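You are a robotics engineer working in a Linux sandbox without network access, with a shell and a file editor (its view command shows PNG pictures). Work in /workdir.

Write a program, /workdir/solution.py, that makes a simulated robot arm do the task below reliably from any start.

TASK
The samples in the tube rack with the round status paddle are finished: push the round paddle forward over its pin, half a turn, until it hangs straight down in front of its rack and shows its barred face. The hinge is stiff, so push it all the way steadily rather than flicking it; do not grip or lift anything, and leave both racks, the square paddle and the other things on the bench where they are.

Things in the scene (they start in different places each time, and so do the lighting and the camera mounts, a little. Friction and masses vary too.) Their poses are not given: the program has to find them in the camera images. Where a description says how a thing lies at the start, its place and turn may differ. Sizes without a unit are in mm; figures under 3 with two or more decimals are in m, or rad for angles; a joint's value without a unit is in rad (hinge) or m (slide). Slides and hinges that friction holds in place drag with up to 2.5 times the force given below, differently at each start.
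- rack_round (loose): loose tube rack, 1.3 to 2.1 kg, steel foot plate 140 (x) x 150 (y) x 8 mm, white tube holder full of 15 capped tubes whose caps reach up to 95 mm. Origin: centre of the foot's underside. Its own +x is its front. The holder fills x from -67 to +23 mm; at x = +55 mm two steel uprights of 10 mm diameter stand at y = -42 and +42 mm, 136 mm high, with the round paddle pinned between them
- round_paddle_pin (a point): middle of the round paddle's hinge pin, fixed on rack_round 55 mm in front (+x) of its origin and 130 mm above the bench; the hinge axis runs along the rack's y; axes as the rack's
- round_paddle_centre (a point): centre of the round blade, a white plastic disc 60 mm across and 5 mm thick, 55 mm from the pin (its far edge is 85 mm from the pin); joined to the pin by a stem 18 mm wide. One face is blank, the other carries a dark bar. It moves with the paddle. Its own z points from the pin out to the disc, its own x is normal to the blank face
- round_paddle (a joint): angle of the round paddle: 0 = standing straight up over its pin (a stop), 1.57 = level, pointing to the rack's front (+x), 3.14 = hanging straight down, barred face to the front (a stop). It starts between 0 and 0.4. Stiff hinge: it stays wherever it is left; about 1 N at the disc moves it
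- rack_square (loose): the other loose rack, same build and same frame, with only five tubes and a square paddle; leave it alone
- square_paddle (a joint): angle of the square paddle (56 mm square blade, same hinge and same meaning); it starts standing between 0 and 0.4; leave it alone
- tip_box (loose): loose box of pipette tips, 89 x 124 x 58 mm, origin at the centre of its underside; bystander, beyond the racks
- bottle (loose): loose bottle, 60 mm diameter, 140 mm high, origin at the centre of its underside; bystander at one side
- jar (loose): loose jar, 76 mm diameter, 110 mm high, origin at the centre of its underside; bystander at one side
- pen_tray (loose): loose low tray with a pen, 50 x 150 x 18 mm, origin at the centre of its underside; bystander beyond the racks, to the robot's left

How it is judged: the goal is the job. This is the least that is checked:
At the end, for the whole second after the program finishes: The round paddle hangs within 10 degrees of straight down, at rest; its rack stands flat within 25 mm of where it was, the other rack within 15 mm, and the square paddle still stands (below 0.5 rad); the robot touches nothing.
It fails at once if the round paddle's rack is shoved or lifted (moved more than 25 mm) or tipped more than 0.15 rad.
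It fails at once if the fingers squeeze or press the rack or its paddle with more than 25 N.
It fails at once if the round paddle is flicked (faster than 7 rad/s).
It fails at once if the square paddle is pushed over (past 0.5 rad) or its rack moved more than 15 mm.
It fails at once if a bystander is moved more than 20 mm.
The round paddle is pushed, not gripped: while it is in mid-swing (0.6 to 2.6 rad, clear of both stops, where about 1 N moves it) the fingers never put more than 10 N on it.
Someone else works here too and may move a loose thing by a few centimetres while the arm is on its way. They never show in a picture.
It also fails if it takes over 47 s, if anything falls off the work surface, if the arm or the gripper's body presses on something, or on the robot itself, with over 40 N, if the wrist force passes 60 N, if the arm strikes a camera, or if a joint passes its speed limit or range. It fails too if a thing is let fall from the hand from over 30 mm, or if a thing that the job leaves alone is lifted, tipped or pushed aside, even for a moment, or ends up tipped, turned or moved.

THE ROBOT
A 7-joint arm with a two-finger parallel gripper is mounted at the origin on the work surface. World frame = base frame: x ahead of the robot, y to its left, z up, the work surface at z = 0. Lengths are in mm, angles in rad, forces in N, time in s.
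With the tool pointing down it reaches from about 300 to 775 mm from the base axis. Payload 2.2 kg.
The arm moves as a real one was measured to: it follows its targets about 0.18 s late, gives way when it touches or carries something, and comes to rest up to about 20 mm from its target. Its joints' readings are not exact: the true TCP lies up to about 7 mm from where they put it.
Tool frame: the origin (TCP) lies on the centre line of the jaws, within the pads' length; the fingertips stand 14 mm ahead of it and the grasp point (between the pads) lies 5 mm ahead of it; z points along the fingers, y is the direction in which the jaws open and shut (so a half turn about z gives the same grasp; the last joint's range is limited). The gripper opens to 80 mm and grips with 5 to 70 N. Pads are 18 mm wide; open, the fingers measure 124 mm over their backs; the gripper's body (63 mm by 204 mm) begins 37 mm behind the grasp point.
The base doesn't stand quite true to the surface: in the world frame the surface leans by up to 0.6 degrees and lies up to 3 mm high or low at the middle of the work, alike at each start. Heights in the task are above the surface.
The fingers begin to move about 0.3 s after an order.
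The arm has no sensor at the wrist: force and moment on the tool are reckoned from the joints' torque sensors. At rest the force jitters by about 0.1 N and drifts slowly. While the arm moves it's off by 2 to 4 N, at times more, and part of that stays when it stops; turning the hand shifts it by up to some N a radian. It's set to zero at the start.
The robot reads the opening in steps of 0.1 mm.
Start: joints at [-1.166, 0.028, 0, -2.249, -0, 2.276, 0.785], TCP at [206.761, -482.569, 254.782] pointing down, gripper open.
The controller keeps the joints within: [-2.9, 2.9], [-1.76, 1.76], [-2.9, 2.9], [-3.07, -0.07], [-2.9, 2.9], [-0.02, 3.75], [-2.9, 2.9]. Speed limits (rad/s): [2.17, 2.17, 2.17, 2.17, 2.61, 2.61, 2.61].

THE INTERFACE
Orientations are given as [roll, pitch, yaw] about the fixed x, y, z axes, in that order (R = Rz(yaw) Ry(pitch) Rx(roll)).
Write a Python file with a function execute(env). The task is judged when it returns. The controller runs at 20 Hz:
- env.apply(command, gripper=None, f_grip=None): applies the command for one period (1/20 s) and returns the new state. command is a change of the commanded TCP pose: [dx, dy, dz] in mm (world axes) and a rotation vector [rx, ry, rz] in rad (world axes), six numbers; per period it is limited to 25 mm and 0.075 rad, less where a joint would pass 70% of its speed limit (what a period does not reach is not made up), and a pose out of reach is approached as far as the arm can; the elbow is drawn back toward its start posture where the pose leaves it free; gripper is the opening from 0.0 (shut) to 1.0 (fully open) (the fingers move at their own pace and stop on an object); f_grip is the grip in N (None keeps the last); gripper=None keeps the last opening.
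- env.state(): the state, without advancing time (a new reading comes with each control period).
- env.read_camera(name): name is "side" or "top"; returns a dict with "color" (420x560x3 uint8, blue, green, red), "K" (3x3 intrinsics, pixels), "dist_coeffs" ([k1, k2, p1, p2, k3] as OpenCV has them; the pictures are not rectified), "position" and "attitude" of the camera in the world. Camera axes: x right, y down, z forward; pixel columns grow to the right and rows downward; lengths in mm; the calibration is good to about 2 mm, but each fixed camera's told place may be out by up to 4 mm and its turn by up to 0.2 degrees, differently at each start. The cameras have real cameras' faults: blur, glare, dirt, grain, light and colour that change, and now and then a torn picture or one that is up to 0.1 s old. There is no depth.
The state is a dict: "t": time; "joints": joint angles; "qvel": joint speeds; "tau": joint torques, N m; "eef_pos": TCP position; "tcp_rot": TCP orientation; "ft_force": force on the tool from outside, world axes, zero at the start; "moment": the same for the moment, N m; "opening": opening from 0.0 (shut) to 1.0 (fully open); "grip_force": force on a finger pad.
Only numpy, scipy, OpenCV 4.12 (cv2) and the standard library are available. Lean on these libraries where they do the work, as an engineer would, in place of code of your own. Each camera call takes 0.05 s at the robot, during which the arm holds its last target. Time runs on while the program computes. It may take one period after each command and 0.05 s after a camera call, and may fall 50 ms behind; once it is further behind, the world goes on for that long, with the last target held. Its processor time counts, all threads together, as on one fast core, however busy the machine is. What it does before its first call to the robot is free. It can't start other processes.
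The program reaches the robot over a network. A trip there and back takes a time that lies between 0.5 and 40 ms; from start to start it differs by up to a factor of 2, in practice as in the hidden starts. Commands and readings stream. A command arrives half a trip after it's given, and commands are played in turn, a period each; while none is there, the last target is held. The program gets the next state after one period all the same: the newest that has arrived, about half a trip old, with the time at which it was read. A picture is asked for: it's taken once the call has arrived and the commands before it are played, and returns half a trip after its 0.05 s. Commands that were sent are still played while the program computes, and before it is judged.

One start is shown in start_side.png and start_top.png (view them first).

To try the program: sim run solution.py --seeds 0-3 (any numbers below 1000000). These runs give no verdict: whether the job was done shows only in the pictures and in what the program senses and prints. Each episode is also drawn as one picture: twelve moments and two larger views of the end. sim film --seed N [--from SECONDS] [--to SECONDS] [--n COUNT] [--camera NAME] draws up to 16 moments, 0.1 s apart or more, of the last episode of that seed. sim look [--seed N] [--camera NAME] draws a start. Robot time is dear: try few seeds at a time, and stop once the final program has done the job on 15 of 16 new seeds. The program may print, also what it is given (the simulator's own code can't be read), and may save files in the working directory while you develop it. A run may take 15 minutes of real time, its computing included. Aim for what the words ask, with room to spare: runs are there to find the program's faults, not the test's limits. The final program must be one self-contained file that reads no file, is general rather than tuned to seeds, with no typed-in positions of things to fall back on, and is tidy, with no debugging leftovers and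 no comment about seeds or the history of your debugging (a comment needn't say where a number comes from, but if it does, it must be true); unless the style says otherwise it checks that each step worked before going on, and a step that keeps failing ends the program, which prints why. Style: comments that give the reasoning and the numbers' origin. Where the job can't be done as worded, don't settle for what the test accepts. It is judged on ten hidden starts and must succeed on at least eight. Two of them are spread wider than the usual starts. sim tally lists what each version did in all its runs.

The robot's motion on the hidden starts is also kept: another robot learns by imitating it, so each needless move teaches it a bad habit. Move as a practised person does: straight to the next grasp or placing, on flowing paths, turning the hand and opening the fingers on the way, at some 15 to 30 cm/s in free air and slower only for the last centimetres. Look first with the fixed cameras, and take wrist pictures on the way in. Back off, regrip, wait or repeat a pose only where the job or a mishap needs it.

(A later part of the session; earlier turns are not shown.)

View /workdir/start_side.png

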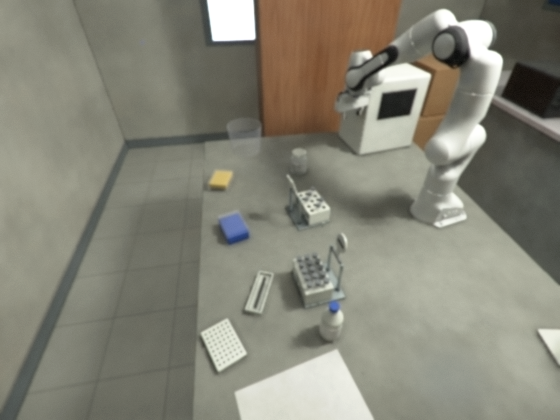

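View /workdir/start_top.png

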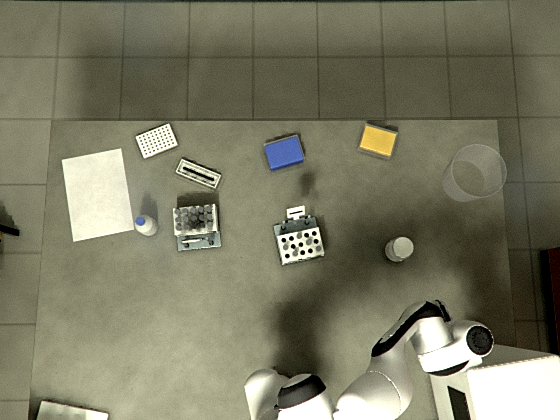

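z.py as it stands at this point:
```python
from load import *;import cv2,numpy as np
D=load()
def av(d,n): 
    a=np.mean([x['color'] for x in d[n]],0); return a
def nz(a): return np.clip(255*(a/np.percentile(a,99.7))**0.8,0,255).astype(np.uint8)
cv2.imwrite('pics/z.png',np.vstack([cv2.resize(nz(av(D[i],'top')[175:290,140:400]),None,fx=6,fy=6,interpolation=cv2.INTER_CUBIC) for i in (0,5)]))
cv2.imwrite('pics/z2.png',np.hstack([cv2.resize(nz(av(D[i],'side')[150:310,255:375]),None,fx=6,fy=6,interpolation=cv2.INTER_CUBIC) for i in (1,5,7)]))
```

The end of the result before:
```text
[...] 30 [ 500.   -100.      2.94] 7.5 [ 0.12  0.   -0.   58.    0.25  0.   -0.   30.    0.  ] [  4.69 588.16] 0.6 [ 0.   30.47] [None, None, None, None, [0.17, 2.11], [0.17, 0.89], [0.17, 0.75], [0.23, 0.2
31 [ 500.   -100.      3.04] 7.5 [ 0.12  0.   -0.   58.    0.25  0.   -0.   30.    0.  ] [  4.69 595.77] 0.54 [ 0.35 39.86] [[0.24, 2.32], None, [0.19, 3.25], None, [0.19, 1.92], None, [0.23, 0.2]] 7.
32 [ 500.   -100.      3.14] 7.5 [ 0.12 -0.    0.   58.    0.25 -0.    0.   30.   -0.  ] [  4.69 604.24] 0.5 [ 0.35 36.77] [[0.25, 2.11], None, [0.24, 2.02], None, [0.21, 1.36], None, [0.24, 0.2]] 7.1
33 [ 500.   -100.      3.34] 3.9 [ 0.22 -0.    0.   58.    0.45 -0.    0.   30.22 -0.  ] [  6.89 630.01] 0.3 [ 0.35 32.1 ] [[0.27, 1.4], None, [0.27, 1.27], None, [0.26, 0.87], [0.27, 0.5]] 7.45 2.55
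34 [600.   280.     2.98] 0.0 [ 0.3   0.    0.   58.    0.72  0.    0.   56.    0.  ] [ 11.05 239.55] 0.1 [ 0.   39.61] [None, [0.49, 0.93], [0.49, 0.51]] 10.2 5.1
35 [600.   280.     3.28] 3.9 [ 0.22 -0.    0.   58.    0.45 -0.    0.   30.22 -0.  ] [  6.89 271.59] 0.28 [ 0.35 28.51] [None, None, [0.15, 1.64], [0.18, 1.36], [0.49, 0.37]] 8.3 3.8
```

```bash
cd /workdir; sim run dev.py --seeds 0-3; cat > show.py <<'E'
import pickle,glob,sys,os
exec(open('p1.py').read())
np.set_printoptions(suppress=True,linewidth=220,precision=1,legacy='1.25')
for f in sorted(glob.glob('runs/*'),key=os.path.getmtime)[-int(sys.argv[1]):]:
    d=pickle.load(open(f,'rb'));print(f,d['style']);R=rot_z(d['scene']['round'][2])
    for i,(a,left,b,tr,s) in enumerate(d['L']):
        if a>-1 and (i%5==0 or left<25): print(round(s['t'],2),round(a,2),round(left,1),'beh',b@R,'trim',tr@R,'F',s['ft_force']@R,'p',to_rack(s['eef_pos'],d['scene']['round']))
E
python3 show.py 4
```

```text
seed 0: ran (15.47 s, 0.97 s of it while the program computed)
  peaks (forces smoothed over 0.04 s; joint_speed as a share of its limit): {'wrist_N': 7.49, 'joint_speed': 0.49}
  printed:
    {'round': array([4.96996650e+02, 2.54574268e+02, 2.32224958e+00, 1.47522121e-01]), 'square': array([ 5.69915074e+02, -1.31443747e+02,  5.39545241e+00,  2.31870818e-01]), 'bottle': array([460., 411.,   0.,   0.]), 'jar': array([ 496., -396.,    0.,    0.])} [-0.13 -0.18 -0.23 51.98  0.38 -0.38 -0.39 31.54  5.19]
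seed 1: ran (13.22 s, 0.62 s of it while the program computed)
  peaks (forces smoothed over 0.04 s; joint_speed as a share of its limit): {'wrist_N': 3.66, 'joint_speed': 0.33}
  printed:
    {'round': array([ 4.97573666e+02, -1.06532543e+02,  1.39779377e+00,  2.79466833e-01]), 'square': array([5.85360573e+02, 1.08711330e+02, 6.11251262e+00, 1.88593056e-01]), 'bottle': array([ 484., -462.,    0.,    0.]), 'jar': array([652., 315.,   0.,   0.])} [ 1.500e-01 -3.000e-02 -9.000e-02  5.718e+01  6.400e-01 -9.000e-02
     -9.000e-02  3.596e+01  2.600e-01]
seed 2: ran (11.57 s, 0.68 s of it while the program computed)
  peaks (forces smoothed over 0.04 s; joint_speed as a share of its limit): {'wrist_N': 2.47, 'joint_speed': 0.35}
  printed:
    {'round': array([4.47776515e+02, 1.63901729e+02, 1.09650983e-01, 2.69134481e-01]), 'square': array([ 5.44045521e+02, -7.29481521e+01,  5.46453361e-01,  1.83645384e-01]), 'bottle': array([ 556., -399.,    0.,    0.]), 'jar': array([562., 405.,   0.,   0.])} [ 0.3   0.    0.   58.    0.72  0.    0.   56.    0.  ]
seed 3: ran (11.94 s, 0.55 s of it while the program computed)
  peaks (forces smoothed over 0.04 s; joint_speed as a share of its limit): {'wrist_N': 4.8, 'joint_speed': 0.25}
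  printed:
    {'round': array([ 5.52259903e+02, -2.55409576e+02,  8.81377552e-01,  2.26704661e-01]), 'square': array([3.98541644e+02, 2.09408014e+02, 1.14577435e+00, 1.94831299e-01]), 'bottle': array([667., 492.,   0.,   0.]), 'jar': array([ 586., -459.,    0.,    0.])} [ 0.3   0.    0.   58.    0.72  0.    0.   56.    0.  ]
seed 0 drawn, picture: /workdir/pics/film_26_0.png
seed 1 drawn, picture: /workdir/pics/film_26_1.png
seed 2 drawn, picture: /workdir/pics/film_26_2.png
seed 3 drawn, picture: /workdir/pics/film_26_3.png
4 run
runs/r_552_-255.pkl [ 0.3  0.   0.  58.   0.7  0.   0.  56.   0. ]
5.02 -0.26 190.5 beh [-1.3 -2.6  0. ] trim [ 0.6 -6.4  2.1] F [-2.3  0.4 -3.2] p [ 24.    2.6 199.3]
5.27 0.09 170.7 beh [1.2 0.7 0.3] trim [ 0.1 -6.9  2.1] F [-2.8  2.4 -3.5] p [ 31.9  -0.7 202.3]
5.52 0.44 151.2 beh [-0.2  1.  -0.7] trim [ 0.5 -6.5  2.1] F [-1.9  0.1 -3.5] p [ 54.3  -1.  204.2]
5.77 0.79 131.6 beh [ 0.4  0.7 -1.7] trim [ 0.4 -6.3  1.7] F [-3.7 -0.5 -0.3] p [ 73.8  -0.7 198.8]
6.02 1.15 111.7 beh [ 0.2  0.3 -2.5] trim [ 0.6 -6.1  1. ] F [-1.8  1.6 -0.4] p [ 91.   -0.3 187.1]
6.27 1.51 91.5 beh [-0.9 -0.5 -1.3] trim [ 0.5 -6.1  0.3] F [-1.5 -0.1 -0.9] p [104.    0.5 168.4]
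6.52 1.84 73.1 beh [-1.1 -0.5  0. ] trim [ 0.1 -6.3  0. ] F [-2.4  0.9 -1.3] p [110.    0.5 146.8]
6.77 2.15 55.5 beh [ 2.6 -1.   0.6] trim [ 0.2 -6.5  0.2] F [-2.9  0.  -0. ] p [112.5   1.  126. ]
7.02 2.48 36.9 beh [ 2.6 -2.3 -1.7] trim [ 1.3 -7.   0. ] F [-3.8  0.1  0.3] p [111.7   2.3 107.5]
7.27 2.73 22.8 beh [-2.7 -2.3  1.9] trim [ 1.5 -8.  -0.3] F [-3.7  2.  -0.7] p [106.6   2.3  88.4]
7.32 2.77 20.7 beh [-3.5 -1.8  3.1] trim [ 1.3 -8.2 -0.1] F [-2.1  2.3 -1.8] p [105.    1.8  85.2]
7.37 2.81 18.7 beh [-4.  -1.2  4.2] trim [ 1.  -8.4  0.1] F [-1.8  1.1 -0.9] p [103.3   1.2  82.4]
7.42 2.84 17.1 beh [-4.3 -0.4  5.1] trim [ 0.6 -8.5  0.5] F [-1.9  1.9 -1.6] p [101.4   0.4  80.1]
7.47 2.86 15.7 beh [-4.4  0.4  5.8] trim [ 0.3 -8.5  0.9] F [-2.   1.1 -2.5] p [99.4 -0.4 78.3]
7.52 2.88 14.6 beh [-4.1  1.1  6.1] trim [-0.1 -8.5  1.4] F [-1.4  1.3 -3. ] p [97.3 -1.1 77. ]
7.57 2.9 13.5 beh [-3.7  1.7  6. ] trim [-0.1 -8.5  1.4] F [-1.6 -0.5 -1.8] p [95.1 -1.7 76.4]
7.62 2.92 12.6 beh [-3.2  2.5  5.5] trim [-0.1 -8.5  1.4] F [-1.4  1.4 -2.1] p [93.2 -2.5 76.4]
7.67 2.93 11.7 beh [-2.8  3.4  4.7] trim [-0.1 -8.5  1.4] F [ 0.3  1.1 -0.3] p [91.5 -3.4 76.7]
7.72 2.95 10.8 beh [-2.4  4.1  4. ] trim [-0.1 -8.5  1.4] F [-0.5  1.2 -1.3] p [90.  -4.1 77.1]
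7.77 2.96 9.9 beh [-2.2  4.8  3.4] trim [-0.1 -8.5  1.4] F [-1.5  1.9 -3.4] p [88.9 -4.8 77.4]
7.82 2.98 9.0 beh [-2.2  5.3  2.8] trim [-0.1 -8.5  1.4] F [-0.9  1.4 -2.6] p [88.  -5.3 77.7]
7.87 3.0 8.1 beh [-2.4  5.7  2.2] trim [-0.1 -8.5  1.4] F [-0.6  1.  -2.4] p [87.3 -5.7 78.1]
7.92 3.01 7.2 beh [-2.6  6.   1.8] trim [-0.1 -8.5  1.4] F [-1.5  0.4 -2.7] p [86.7 -6.  78.3]
7.97 3.03 6.3 beh [-3.   6.3  1.4] trim [-0.1 -8.5  1.4] F [-0.6  0.7 -2.5] p [86.2 -6.3 78.5]
8.02 3.04 5.5 beh [-3.3  6.6  1.1] trim [-0.1 -8.5  1.4] F [-1.1  1.4 -1.6] p [85.6 -6.6 78.6]
8.07 3.06 4.6 beh [-3.7  6.8  0.8] trim [-0.1 -8.5  1.4] F [-1.7  1.6 -1.5] p [85.1 -6.8 78.7]
8.12 3.08 3.7 beh [-3.9  7.1  0.6] trim [-0.1 -8.5  1.4] F [-2.2  1.6 -1.5] p [84.4 -7.1 78.7]
8.17 3.09 2.8 beh [-4.1  7.3  0.5] trim [-0.1 -8.5  1.4] F [-2.   1.  -3.2] p [83.7 -7.3 78.7]
8.22 3.11 1.9 beh [-4.1  7.4  0.4] trim [-0.1 -8.5  1.4] F [-1.7  1.3 -3.7] p [82.8 -7.4 78.7]
8.27 3.12 1.0 beh [-4.1  7.5  0.4] trim [-0.1 -8.5  1.4] F [-0.9  0.5 -2.5] p [82.  -7.5 78.6]
8.32 3.14 0.1 beh [-4.1  7.6  0.5] trim [-0.1 -8.5  1.4] F [-1.9  0.9 -1.9] p [81.  -7.6 78.4]
8.37 3.16 -0.8 beh [-4.   7.7  0.6] trim [-0.1 -8.5  1.4] F [-1.6  1.3 -1.5] p [80.1 -7.7 78.2]
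8.42 3.17 -1.7 beh [-4.   7.9  0.7] trim [-0.1 -8.5  1.4] F [-2.4  0.8 -2.5] p [79.1 -7.9 78. ]
8.47 3.19 -2.6 beh [-3.9  8.   0.8] trim [-0.1 -8.5  1.4] F [-2.1  2.3 -2.3] p [78.2 -8.  77.8]
8.52 3.2 -3.5 beh [-3.8  8.3  0.9] trim [-0.1 -8.5  1.4] F [-1.2  2.4 -3.4] p [77.2 -8.3 77.7]
8.57 3.22 -4.4 beh [-3.8  8.5  1.1] trim [-0.1 -8.5  1.4] F [-0.1  2.2 -3. ] p [76.3 -8.5 77.5]
8.62 3.24 -5.3 beh [-3.8  8.8  1.2] trim [-0.1 -8.5  1.4] F [-0.4  2.1 -2.7] p [75.4 -8.8 77.3]
8.67 3.25 -6.2 beh [-3.9  9.   1.4] trim [-0.1 -8.5  1.4] F [ 0.9  2.7 -1.9] p [74.6 -9.  77.1]
8.72 3.27 -7.1 beh [-4.6  9.2  1.6] trim [-0.1 -8.5  1.4] F [ 1.2  3.5 -0.5] p [74.4 -9.2 77. ]
8.77 3.28 -8.0 beh [-5.6  9.1  1.6] trim [-0.1 -8.5  1.4] F [ 1.2  3.6 -0.9] p [74.5 -9.1 77. ]
8.82 3.3 -8.9 beh [-6.4  9.1  1.6] trim [-0.1 -8.5  1.4] F [ 1.4  3.6 -0.9] p [74.4 -9.1 77. ]
8.87 3.32 -9.8 beh [-7.2  9.1  1.7] trim [-0.1 -8.5  1.4] F [ 1.8  4.1 -0.8] p [74.3 -9.1 76.9]
runs/r_447_163.pkl [ 0.3  0.   0.  58.   0.7  0.   0.  56.   0. ]
5.75 -0.18 185.9 beh [ 3.9 -2.3 -0. ] trim [ 7.   3.5 -0.3] F [-1.4  0.4 -0.7] p [ 16.4   2.3 199.3]
6.0 0.17 166.2 beh [ 0.3 -2.4  1.1] trim [ 7.7  2.8 -0.1] F [-0.2  1.5  0.2] p [ 37.6   2.4 202.4]
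6.25 0.52 146.7 beh [ 0.8 -2.  -0.5] trim [7.8 2.  0. ] F [ 1.3  0.1 -0.5] p [ 58.1   2.  203. ]
6.5 0.87 127.1 beh [ 2.5 -1.8 -1.3] trim [ 8.3  1.3 -0.2] F [-2.9  0.1  0.1] p [ 76.    1.8 196. ]
6.75 1.23 107.2 beh [ 2.3 -1.7 -1.5] trim [ 9.2  0.7 -0.7] F [0.8 1.4 1.1] p [ 92.2   1.7 182.5]
7.0 1.59 87.1 beh [ 1.2 -1.5 -0.4] trim [ 9.8  0.2 -1.1] F [-1.7 -0.3  1.7] p [103.6   1.5 163.1]
7.25 1.9 69.5 beh [-0.6 -0.2  0.3] trim [10.1 -0.2 -1.1] F [-2.4  1.3  1.2] p [110.4   0.2 141.9]
7.5 2.23 51.3 beh [ 0.8  1.9 -0.8] trim [ 9.9  0.  -1.1] F [-1.1  1.5  0.1] p [115.3  -1.9 122.8]
7.75 2.55 33.4 beh [ 1.2  2.6 -3.7] trim [10.4  0.9 -1.9] F [1.1 0.8 0.3] p [111.3  -2.6 105.3]
7.9 2.7 25.0 beh [-1.6  2.4 -0.9] trim [10.5  1.5 -2.6] F [-0.4 -0.5 -0.5] p [107.6  -2.4  93.3]
7.95 2.74 22.6 beh [-2.7  2.1  0.8] trim [10.4  1.7 -2.7] F [-0.6 -0.3  1.1] p [106.3  -2.1  89.3]
8.0 2.78 20.5 beh [-3.7  1.8  2.6] trim [10.2  1.8 -2.7] F [ 1.4  0.  -0.3] p [105.1  -1.8  85.5]
8.05 2.81 18.6 beh [-4.8  1.4  4.4] trim [ 9.8  2.  -2.4] F [1.7 2.8 0.5] p [103.9  -1.4  82.1]
8.1 2.84 17.0 beh [-5.8  0.9  6. ] trim [ 9.4  2.1 -2.1] F [ 0.3 -0.   0.5] p [102.7  -0.9  79.1]
8.15 2.86 15.6 beh [-6.6  0.5  7.2] trim [ 8.9  2.2 -1.5] F [-0.1 -0.2 -0.4] p [101.5  -0.5  76.8]
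8.2 2.88 14.5 beh [-7.5  0.   7.9] trim [ 8.4  2.2 -0.9] F [ 0.5  0.9 -1.7] p [100.5  -0.   75.2]
8.25 2.9 13.5 beh [-8.7 -0.4  7.8] trim [ 8.4  2.2 -0.9] F [-0.4  1.  -1.1] p [100.    0.4  74.5]
8.3 2.92 12.6 beh [-10.1  -0.8   7.4] trim [ 8.4  2.2 -0.9] F [ 0.3  0.9 -1. ] p [99.9  0.8 74.4]
8.35 2.93 11.7 beh [-11.2  -1.1   7.1] trim [ 8.4  2.2 -0.9] F [ 0.2  0.3 -1.3] p [99.8  1.1 74.3]
8.4 2.95 10.8 beh [-12.2  -1.3   6.8] trim [ 8.4  2.2 -0.9] F [ 0.7  0.3 -0.7] p [99.7  1.3 74.2]
8.45 2.97 9.9 beh [-13.   -1.5   6.7] trim [ 8.4  2.2 -0.9] F [ 1.9 -0.1 -1.1] p [99.6  1.5 74.1]
8.5 2.98 9.0 beh [-13.7  -1.6   6.6] trim [ 8.4  2.2 -0.9] F [ 1.8 -0.8 -0.9] p [99.4  1.6 73.9]
runs/r_497_-106.pkl [ 0.1 -0.  -0.1 57.2  0.6 -0.1 -0.1 36.   0.3]
5.79 -0.2 120.3 beh [-1.8 -4.4  0.8] trim [ 2.2 -4.5  1.2] F [6.8 3.2 0.8] p [ 20.4   1.  198.7]
6.18 0.15 107.7 beh [-2.7 -0.8  0.9] trim [ 1.6 -5.2  1.6] F [ 6.8  4.6 -0.7] p [ 38.6  -2.9 202.3]
6.43 0.5 95.1 beh [-0.  -0.6 -0.1] trim [ 1.3 -5.3  1.9] F [ 7.6  2.8 -1.3] p [ 57.   -3.  203.1]
6.68 0.85 82.5 beh [ 2.1 -1.5 -2.5] trim [ 1.6 -5.7  1.5] F [6.5 3.8 0.5] p [ 74.5  -1.6 197.9]
6.93 1.2 69.7 beh [ 1.5 -1.1 -3.4] trim [ 2.3 -6.2  0.5] F [7.6 0.7 1.1] p [ 90.9  -1.1 185.1]
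7.18 1.55 57.2 beh [ 0.3 -0.3 -3.4] trim [ 2.6 -6.5 -0.7] F [7.5 3.6 0.1] p [102.4  -0.8 166.8]
7.43 1.84 46.9 beh [ 0.1 -0.5 -2.5] trim [ 2.6 -6.5 -1.8] F [ 7.8  4.6 -0.7] p [110.5   0.2 146.4]
7.68 2.16 35.2 beh [ 0.2 -0.8 -1.9] trim [ 2.8 -6.9 -2.5] F [8.4 3.  2.1] p [117.9   0.6 127.9]
7.93 2.45 24.8 beh [-5.8 -0.6  1.6] trim [ 2.  -7.1 -2.8] F [ 9.7  1.7 -0.3] p [113.4   0.9 110.6]
7.98 2.51 22.9 beh [-7.1 -0.7  2.4] trim [ 1.6 -7.2 -2.7] F [11.1  1.2  0.6] p [112.1   1.1 108.1]
8.03 2.56 21.0 beh [-8.  -0.9  3. ] trim [ 1.  -7.2 -2.5] F [11.8  3.9  0.2] p [110.5   1.4 106.1]
8.08 2.6 19.3 beh [-8.7 -1.   3.5] trim [ 0.3 -7.3 -2.3] F [12.   3.  -1.2] p [108.7   1.6 104.5]
8.13 2.65 17.7 beh [-9.2 -1.   3.9] trim [-0.5 -7.4 -2. ] F [12.9  2.  -1.2] p [106.9   1.8 103.1]
8.18 2.69 16.3 beh [-9.4 -0.9  4.2] trim [-1.2 -7.5 -1.6] F [11.1  3.  -1.5] p [104.9   1.9 102. ]
8.23 2.72 15.1 beh [-9.4 -0.7  4.4] trim [-2.1 -7.6 -1.3] F [13.6  4.3 -2.8] p [102.9   2.  101.1]
8.28 2.75 14.0 beh [-9.1 -0.4  4.6] trim [-2.9 -7.6 -0.9] F [10.5  3.9 -1.4] p [100.8   1.9 100.3]
8.33 2.78 13.1 beh [-8.7 -0.1  4.7] trim [-2.9 -7.6 -0.9] F [11.8  1.7 -2.6] p [98.8  1.8 99.6]
8.38 2.8 12.2 beh [-8.   0.3  4.8] trim [-2.9 -7.6 -0.9] F [13.1  3.8 -2.4] p [96.7  1.6 99. ]
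8.43 2.83 11.3 beh [-7.1  0.7  4.9] trim [-2.9 -7.6 -0.9] F [12.3  3.9 -5.1] p [94.7  1.4 98.6]
8.48 2.85 10.4 beh [-6.3  1.1  4.9] trim [-2.9 -7.6 -0.9] F [12.3  3.4 -1.8] p [92.9  1.2 98.2]
8.53 2.88 9.5 beh [-5.5  1.4  4.9] trim [-2.9 -7.6 -0.9] F [12.2  4.8 -3.1] p [91.3  1.  97.8]
8.58 2.9 8.7 beh [-4.8  1.7  4.7] trim [-2.9 -7.6 -0.9] F [11.6  4.  -3.4] p [89.9  0.9 97.6]
8.63 2.93 7.8 beh [-4.4  2.   4.5] trim [-2.9 -7.6 -0.9] F [12.8  4.7 -2.2] p [88.6  0.7 97.5]
8.68 2.95 6.9 beh [-4.1  2.3  4.2] trim [-2.9 -7.6 -0.9] F [11.5  3.9 -3.1] p [87.5  0.6 97.5]
8.73 2.98 6.0 beh [-4.   2.5  3.9] trim [-2.9 -7.6 -0.9] F [12.4  3.6 -3.7] p [86.6  0.5 97.4]
8.78 3.0 5.1 beh [-4.1  2.7  3.7] trim [-2.9 -7.6 -0.9] F [14.   3.7 -3.6] p [85.8  0.4 97.3]
8.83 3.03 4.2 beh [-4.2  2.9  3.6] trim [-2.9 -7.6 -0.9] F [12.3  4.6 -2.9] p [85.1  0.4 97.2]
8.88 3.05 3.3 beh [-4.4  3.1  3.5] trim [-2.9 -7.6 -0.9] F [12.4  4.2 -2.4] p [84.4  0.4 97.1]
8.93 3.07 2.4 beh [-4.5  3.2  3.4] trim [-2.9 -7.6 -0.9] F [12.2  4.2 -3.7] p [83.7  0.3 96.9]
8.98 3.1 1.5 beh [-4.6  3.4  3.4] trim [-2.9 -7.6 -0.9] F [13.1  4.3 -4.4] p [83.   0.3 96.8]
9.03 3.12 0.6 beh [-4.7  3.5  3.3] trim [-2.9 -7.6 -0.9] F [12.4  3.6 -4.5] p [82.2  0.3 96.6]
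9.08 3.15 -0.3 beh [-4.7  3.7  3.3] trim [-2.9 -7.6 -0.9] F [11.6  1.8 -4. ] p [81.3  0.2 96.5]
9.13 3.17 -1.2 beh [-4.7  3.9  3.3] trim [-2.9 -7.6 -0.9] F [10.8  3.1 -3.1] p [80.5  0.2 96.4]
9.18 3.2 -2.1 beh [-4.7  4.   3.3] trim [-2.9 -7.6 -0.9] F [11.7  2.5 -3.3] p [79.6  0.1 96.3]
9.23 3.22 -3.0 beh [-4.7  4.2  3.3] trim [-2.9 -7.6 -0.9] F [12.6  3.  -3.5] p [78.7  0.  96.2]
9.28 3.25 -3.9 beh [-4.7  4.4  3.3] trim [-2.9 -7.6 -0.9] F [13.7  4.6 -4.4] p [77.8 -0.1 96.1]
9.33 3.27 -4.8 beh [-4.7  4.6  3.3] trim [-2.9 -7.6 -0.9] F [13.9  4.3 -3.8] p [76.9 -0.1 96. ]
9.38 3.3 -5.7 beh [-4.7  4.7  3.3] trim [-2.9 -7.6 -0.9] F [12.7  4.5 -4.6] p [76.  -0.2 96. ]
9.43 3.32 -6.6 beh [-4.7  4.9  3.3] trim [-2.9 -7.6 -0.9] F [11.8  3.9 -4.8] p [75.1 -0.3 95.9]
9.48 3.35 -7.5 beh [-4.8  5.2  3.4] trim [-2.9 -7.6 -0.9] F [11.4  2.8 -4.6] p [74.3 -0.5 95.9]
9.53 3.37 -8.4 beh [-4.9  5.4  3.5] trim [-2.9 -7.6 -0.9] F [12.8  4.3 -3.8] p [73.5 -0.6 95.9]
9.58 3.4 -9.3 beh [-4.9  5.6  3.6] trim [-2.9 -7.6 -0.9] F [13.5  4.6 -3.6] p [72.6 -0.8 95.8]
9.63 3.42 -10.2 beh [-5.   5.8  3.7] trim [-2.9 -7.6 -0.9] F [12.6  4.6 -3.2] p [71.8 -0.9 95.8]
9.68 3.45 -11.0 beh [-5.   5.9  3.9] trim [-2.9 -7.6 -0.9] F [13.   2.9 -3.4] p [71.  -0.9 95.7]
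9.73 3.47 -11.9 beh [-5.   6.   4.1] trim [-2.9 -7.6 -0.9] F [13.3  4.1 -2.8] p [70.1 -1.  95.7]
9.78 3.5 -12.8 beh [-5.1  6.1  4.3] trim [-2.9 -7.6 -0.9] F [11.8  5.9 -3.5] p [69.3 -1.  95.6]
9.83 3.52 -13.7 beh [-5.1  6.2  4.6] trim [-2.9 -7.6 -0.9] F [11.7  5.3 -4. ] p [68.4 -1.1 95.5]
9.88 3.55 -14.6 beh [-5.   6.3  4.9] trim [-2.9 -7.6 -0.9] F [11.9  5.6 -5.4] p [67.5 -1.1 95.4]
9.93 3.57 -15.5 beh [-5.   6.4  5.2] trim [-2.9 -7.6 -0.9] F [11.7  5.6 -5.3] p [66.6 -1.1 95.3]
9.98 3.6 -16.4 beh [-5.   6.4  5.6] trim [-2.9 -7.6 -0.9] F [11.   5.1 -6.5] p [65.7 -1.1 95.2]
10.03 3.62 -17.1 beh [-5.   6.5  5.9] trim [-2.9 -7.6 -0.9] F [11.6  4.1 -5.3] p [64.9 -1.1 95.1]
10.08 3.63 -17.6 beh [-5.   6.5  6.3] trim [-2.9 -7.6 -0.9] F [11.6  3.  -4.7] p [64.  -1.2 95. ]
10.13 3.64 -18.0 beh [-4.9  6.6  6.6] trim [-2.9 -7.6 -0.9] F [11.5  3.  -4.1] p [63.1 -1.2 95. ]
runs/r_496_254.pkl [-0.1 -0.2 -0.2 52.   0.4 -0.4 -0.4 31.5  5.2]
7.91 -0.31 108.8 beh [-3.6  4.4  0. ] trim [-0.6 -6.8  1.3] F [-7.3  8.2 -1. ] p [ 22.8  -4.9 199.3]
8.16 0.04 97.8 beh [0.4 5.4 2.9] trim [-1.8 -5.2  1.5] F [-8.5  9.4 -1.6] p [ 28.   -6.1 199. ]
8.41 0.41 86.3 beh [2.7 9.8 4.7] trim [-1.  -2.8  2.9] F [-7.7 10.8 -1.4] p [ 46.6 -10.4 198.8]
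8.66 0.77 74.9 beh [5.8 9.8 3. ] trim [0.3 0.5 4.4] F [-9.1 10.3 -1.3] p [ 63.4  -9.8 193.9]
8.91 1.13 63.4 beh [ 4.2  9.  -0.1] trim [2.3 3.8 5. ] F [-10.2   8.7  -0.7] p [ 81.   -8.2 183.4]
9.16 1.45 53.2 beh [ 0.1  4.9 -4.1] trim [3.1 6.4 4.5] F [-8.3  7.5 -0.5] p [ 95.9  -3.4 169.3]
9.41 1.76 43.5 beh [ 0.3 -2.1 -6.9] trim [3.1 7.1 2.5] F [-7.8 11.  -1.1] p [110.    2.1 157.3]
9.66 1.99 36.4 beh [-3.1 -3.2 -7.5] trim [ 2.6  5.9 -0.7] F [-7.3 10.8  0. ] p [114.8   3.8 142.7]
9.91 2.16 31.0 beh [-4.9 -2.5 -1. ] trim [ 0.9  4.6 -2.9] F [-5.1  9.3  1.5] p [111.5   4.1 127.1]
10.16 2.3 26.4 beh [-7.1 -1.8  3.1] trim [-1.6  3.7 -2.4] F [-5.   7.8 -0.2] p [108.5   4.7 117.4]
10.26 2.36 24.6 beh [-7.  -2.7  3.1] trim [-2.9  3.4 -1.9] F [-5.4  9.6 -0.5] p [106.5   6.2 115.6]
10.31 2.39 23.6 beh [-6.9 -3.1  2.7] trim [-3.5  3.2 -1.6] F [-4.8  8.7  0.6] p [105.4   7.1 115.2]
10.36 2.42 22.6 beh [-6.8 -3.6  2.3] trim [-4.1  2.9 -1.4] F [-4.8  9.6  1.2] p [104.5   7.9 114.8]
10.41 2.46 21.6 beh [-6.9 -4.   1.9] trim [-4.7  2.6 -1.2] F [-3.8  7.5 -0.4] p [103.7   8.8 114.5]
10.46 2.49 20.6 beh [-6.9 -4.5  1.5] trim [-5.3  2.2 -1. ] F [-3.5  6.8 -1.7] p [102.8   9.7 114. ]
10.51 2.52 19.6 beh [-6.7 -5.   1.3] trim [-5.9  1.8 -0.9] F [-2.7  8.5  0.1] p [101.7  10.8 113.4]
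10.56 2.55 18.5 beh [-6.3 -5.5  1.2] trim [-6.5  1.4 -0.7] F [-3.7  8.4  0.1] p [100.4  11.8 112.8]
10.61 2.59 17.4 beh [-5.9 -5.7  1. ] trim [-7.   0.9 -0.6] F [-4.7  7.9  0.4] p [ 99.2  12.5 112.2]
10.66 2.62 16.3 beh [-5.6 -5.7  0.9] trim [-7.6  0.4 -0.6] F [-5.5  8.7 -0.3] p [ 98.   13.  111.6]
10.71 2.66 15.3 beh [-5.3 -5.5  0.8] trim [-8.1 -0.1 -0.5] F [-2.8  9.3  1.1] p [ 96.9  13.3 111. ]
10.76 2.69 14.3 beh [-5.2 -5.1  0.8] trim [-8.5 -0.6 -0.4] F [-1.5 10.2  0.3] p [ 95.9  13.5 110.3]
10.81 2.72 13.4 beh [-5.2 -4.7  0.9] trim [-8.5 -0.6 -0.4] F [-2.4  9.2  0.2] p [ 95.   13.4 109.6]
10.86 2.75 12.5 beh [-5.2 -4.2  1.1] trim [-8.5 -0.6 -0.4] F [-1.2  9.   0. ] p [ 94.1  13.3 108.7]
10.91 2.78 11.6 beh [-5.1 -3.8  1.5] trim [-8.5 -0.6 -0.4] F [-2.4  8.6 -1.6] p [ 93.2  13.1 107.8]
10.96 2.8 10.6 beh [-5.  -3.4  2. ] trim [-8.5 -0.6 -0.4] F [-2.5  8.7 -2.2] p [ 92.3  13.  106.9]
11.01 2.83 9.7 beh [-4.7 -3.1  2.4] trim [-8.5 -0.6 -0.4] F [-3.   9.5 -2.3] p [ 91.3  12.9 106. ]
11.06 2.86 8.8 beh [-4.4 -2.9  2.8] trim [-8.5 -0.6 -0.4] F [-2.9 10.3 -0.5] p [ 90.2  12.8 105.2]
11.11 2.89 7.9 beh [-4.1 -2.7  3. ] trim [-8.5 -0.6 -0.4] F [-2.4 11.7 -2.2] p [ 89.2  12.8 104.5]
11.16 2.92 7.0 beh [-4.  -2.6  3.2] trim [-8.5 -0.6 -0.4] F [-1.7 10.7 -2.9] p [ 88.3  12.8 103.9]
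11.21 2.95 6.1 beh [-3.9 -2.5  3.2] trim [-8.5 -0.6 -0.4] F [-2.  10.3 -2.5] p [ 87.5  12.9 103.4]
11.26 2.98 5.2 beh [-4.2 -2.4  3.2] trim [-8.5 -0.6 -0.4] F [-1.6 11.5 -2.3] p [ 86.9  12.9 103.1]
11.31 3.01 4.3 beh [-4.5 -2.3  3.1] trim [-8.5 -0.6 -0.4] F [-1.4 11.  -2.5] p [ 86.4  12.9 102.8]
11.36 3.03 3.4 beh [-4.9 -2.2  3.1] trim [-8.5 -0.6 -0.4] F [-0.7 11.2 -2.8] p [ 86.   12.9 102.6]
11.41 3.06 2.5 beh [-5.3 -2.2  3. ] trim [-8.5 -0.6 -0.4] F [-1.  10.3 -2.6] p [ 85.5  12.9 102.4]
11.46 3.09 1.6 beh [-5.4 -2.2  2.9] trim [-8.5 -0.6 -0.4] F [-2.2  9.7 -3. ] p [ 84.8  13.  102.2]
11.51 3.12 0.7 beh [-5.3 -2.2  2.9] trim [-8.5 -0.6 -0.4] F [-1.2  9.5 -3. ] p [ 83.8  13.1 102. ]
11.56 3.15 -0.2 beh [-5.1 -2.3  2.9] trim [-8.5 -0.6 -0.4] F [-1.2  8.8 -2.2] p [ 82.8  13.2 101.8]
11.61 3.18 -1.1 beh [-4.8 -2.5  2.9] trim [-8.5 -0.6 -0.4] F [-1.   9.1 -1.6] p [ 81.5  13.4 101.6]
11.66 3.21 -2.0 beh [-4.4 -2.6  2.9] trim [-8.5 -0.6 -0.4] F [-1.6  9.  -2.1] p [ 80.2  13.5 101.5]
11.71 3.23 -2.9 beh [-4.  -2.7  2.9] trim [-8.5 -0.6 -0.4] F [-3.2  7.9 -2.8] p [ 78.9  13.6 101.4]
11.76 3.26 -3.8 beh [-3.5 -2.8  3. ] trim [-8.5 -0.6 -0.4] F [-2.8  9.9 -1.7] p [ 77.6  13.8 101.2]
11.81 3.29 -4.7 beh [-3.1 -2.9  3. ] trim [-8.5 -0.6 -0.4] F [-2.9  8.1 -3.7] p [ 76.3  13.9 101.1]
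11.86 3.32 -5.6 beh [-2.9 -2.9  3.1] trim [-8.5 -0.6 -0.4] F [-2.9  8.2 -4.2] p [ 75.2  14.  101. ]
11.91 3.35 -6.5 beh [-2.7 -3.   3.2] trim [-8.5 -0.6 -0.4] F [-3.6  7.2 -3.6] p [ 74.1  14.  100.9]
11.96 3.38 -7.4 beh [-2.5 -3.   3.4] trim [-8.5 -0.6 -0.4] F [-3.5  6.9 -4. ] p [ 73.   14.  100.8]
12.01 3.4 -8.3 beh [-2.4 -3.   3.5] trim [-8.5 -0.6 -0.4] F [-2.   9.  -4.3] p [ 72.   14.  100.7]
12.06 3.43 -9.2 beh [-2.8 -3.1  3.8] trim [-8.5 -0.6 -0.4] F [-1.6 10.  -2.7] p [ 71.6  14.1 100.5]
12.11 3.46 -10.1 beh [-3.6 -3.   4. ] trim [-8.5 -0.6 -0.4] F [-1.  10.7 -0.6] p [ 71.4  14.1 100.4]
12.16 3.49 -11.0 beh [-4.4 -2.9  4.2] trim [-8.5 -0.6 -0.4] F [-0.7 11.4 -0. ] p [ 71.4  14.  100.3]
12.21 3.52 -11.9 beh [-5.3 -2.9  4.4] trim [-8.5 -0.6 -0.4] F [ 0.1 12.2  0.7] p [ 71.3  14.  100.3]
12.26 3.55 -12.7 beh [-6.1 -2.9  4.7] trim [-8.5 -0.6 -0.4] F [ 1.  12.8  1.7] p [ 71.3  13.9 100.2]
12.31 3.57 -13.6 beh [-6.7 -2.7  4.8] trim [-8.5 -0.6 -0.4] F [ 1.2 12.   1.4] p [ 71.   13.8 100.2]
12.36 3.6 -14.5 beh [-7.  -2.6  5. ] trim [-8.5 -0.6 -0.4] F [ 1.5 11.8  1.9] p [ 70.5  13.6 100.3]
```

View /workdir/pics/film_26_1.png

View /workdir/pics/film_26_2.png

```bash
cd /workdir; cat > strip.py <<'E'
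import pickle,glob,sys,os
exec(open('p1.py').read())
rows=[]
for f in sorted(glob.glob('runs/*'),key=os.path.getmtime)[-int(sys.argv[1]):]:
    d=pickle.load(open(f,'rb'));ro=d['scene']['round']
    seq=[(s,[[a],[b]]) for s,(a,b) in d['pics']];seq=[seq[i] for i in np.linspace(0,len(seq)-1,8).astype(int)]+[d['end']]
    for c,n in enumerate(('top','side')):
        row=[]
        for s,sh in seq:
            v=View(n,sh[c],s['joints']);u=v.project(to_world(np.array([30,0,90]),ro)).astype(int)
            im=np.uint8(np.clip(v.colour*(230/np.percentile(v.colour[u[1]-50:u[1]+50,u[0]-50:u[0]+50],99.5)),0,255));cv2.drawContours(im,cv2.findContours(np.uint8(v.clear==0),1,1)[0],-1,(0,0,255),1)
            for p in v.project(to_world(box(-70,70,-75,75,8,8),ro)): cv2.circle(im,tuple(p.round().astype(int).tolist()),0,(0,255,0),2)
            a=cv2.resize(im[u[1]-55:u[1]+55,u[0]-55:u[0]+55],None,fx=2,fy=2,interpolation=cv2.INTER_CUBIC);cv2.putText(a,'%.1f'%s['t'],(2,15),0,.5,(0,255,255));row.append(a)
        rows.append(np.hstack(row))
cv2.imwrite('pics/z.png',np.vstack(rows))
E
python3 strip.py 4
```

View /workdir/pics/z.png

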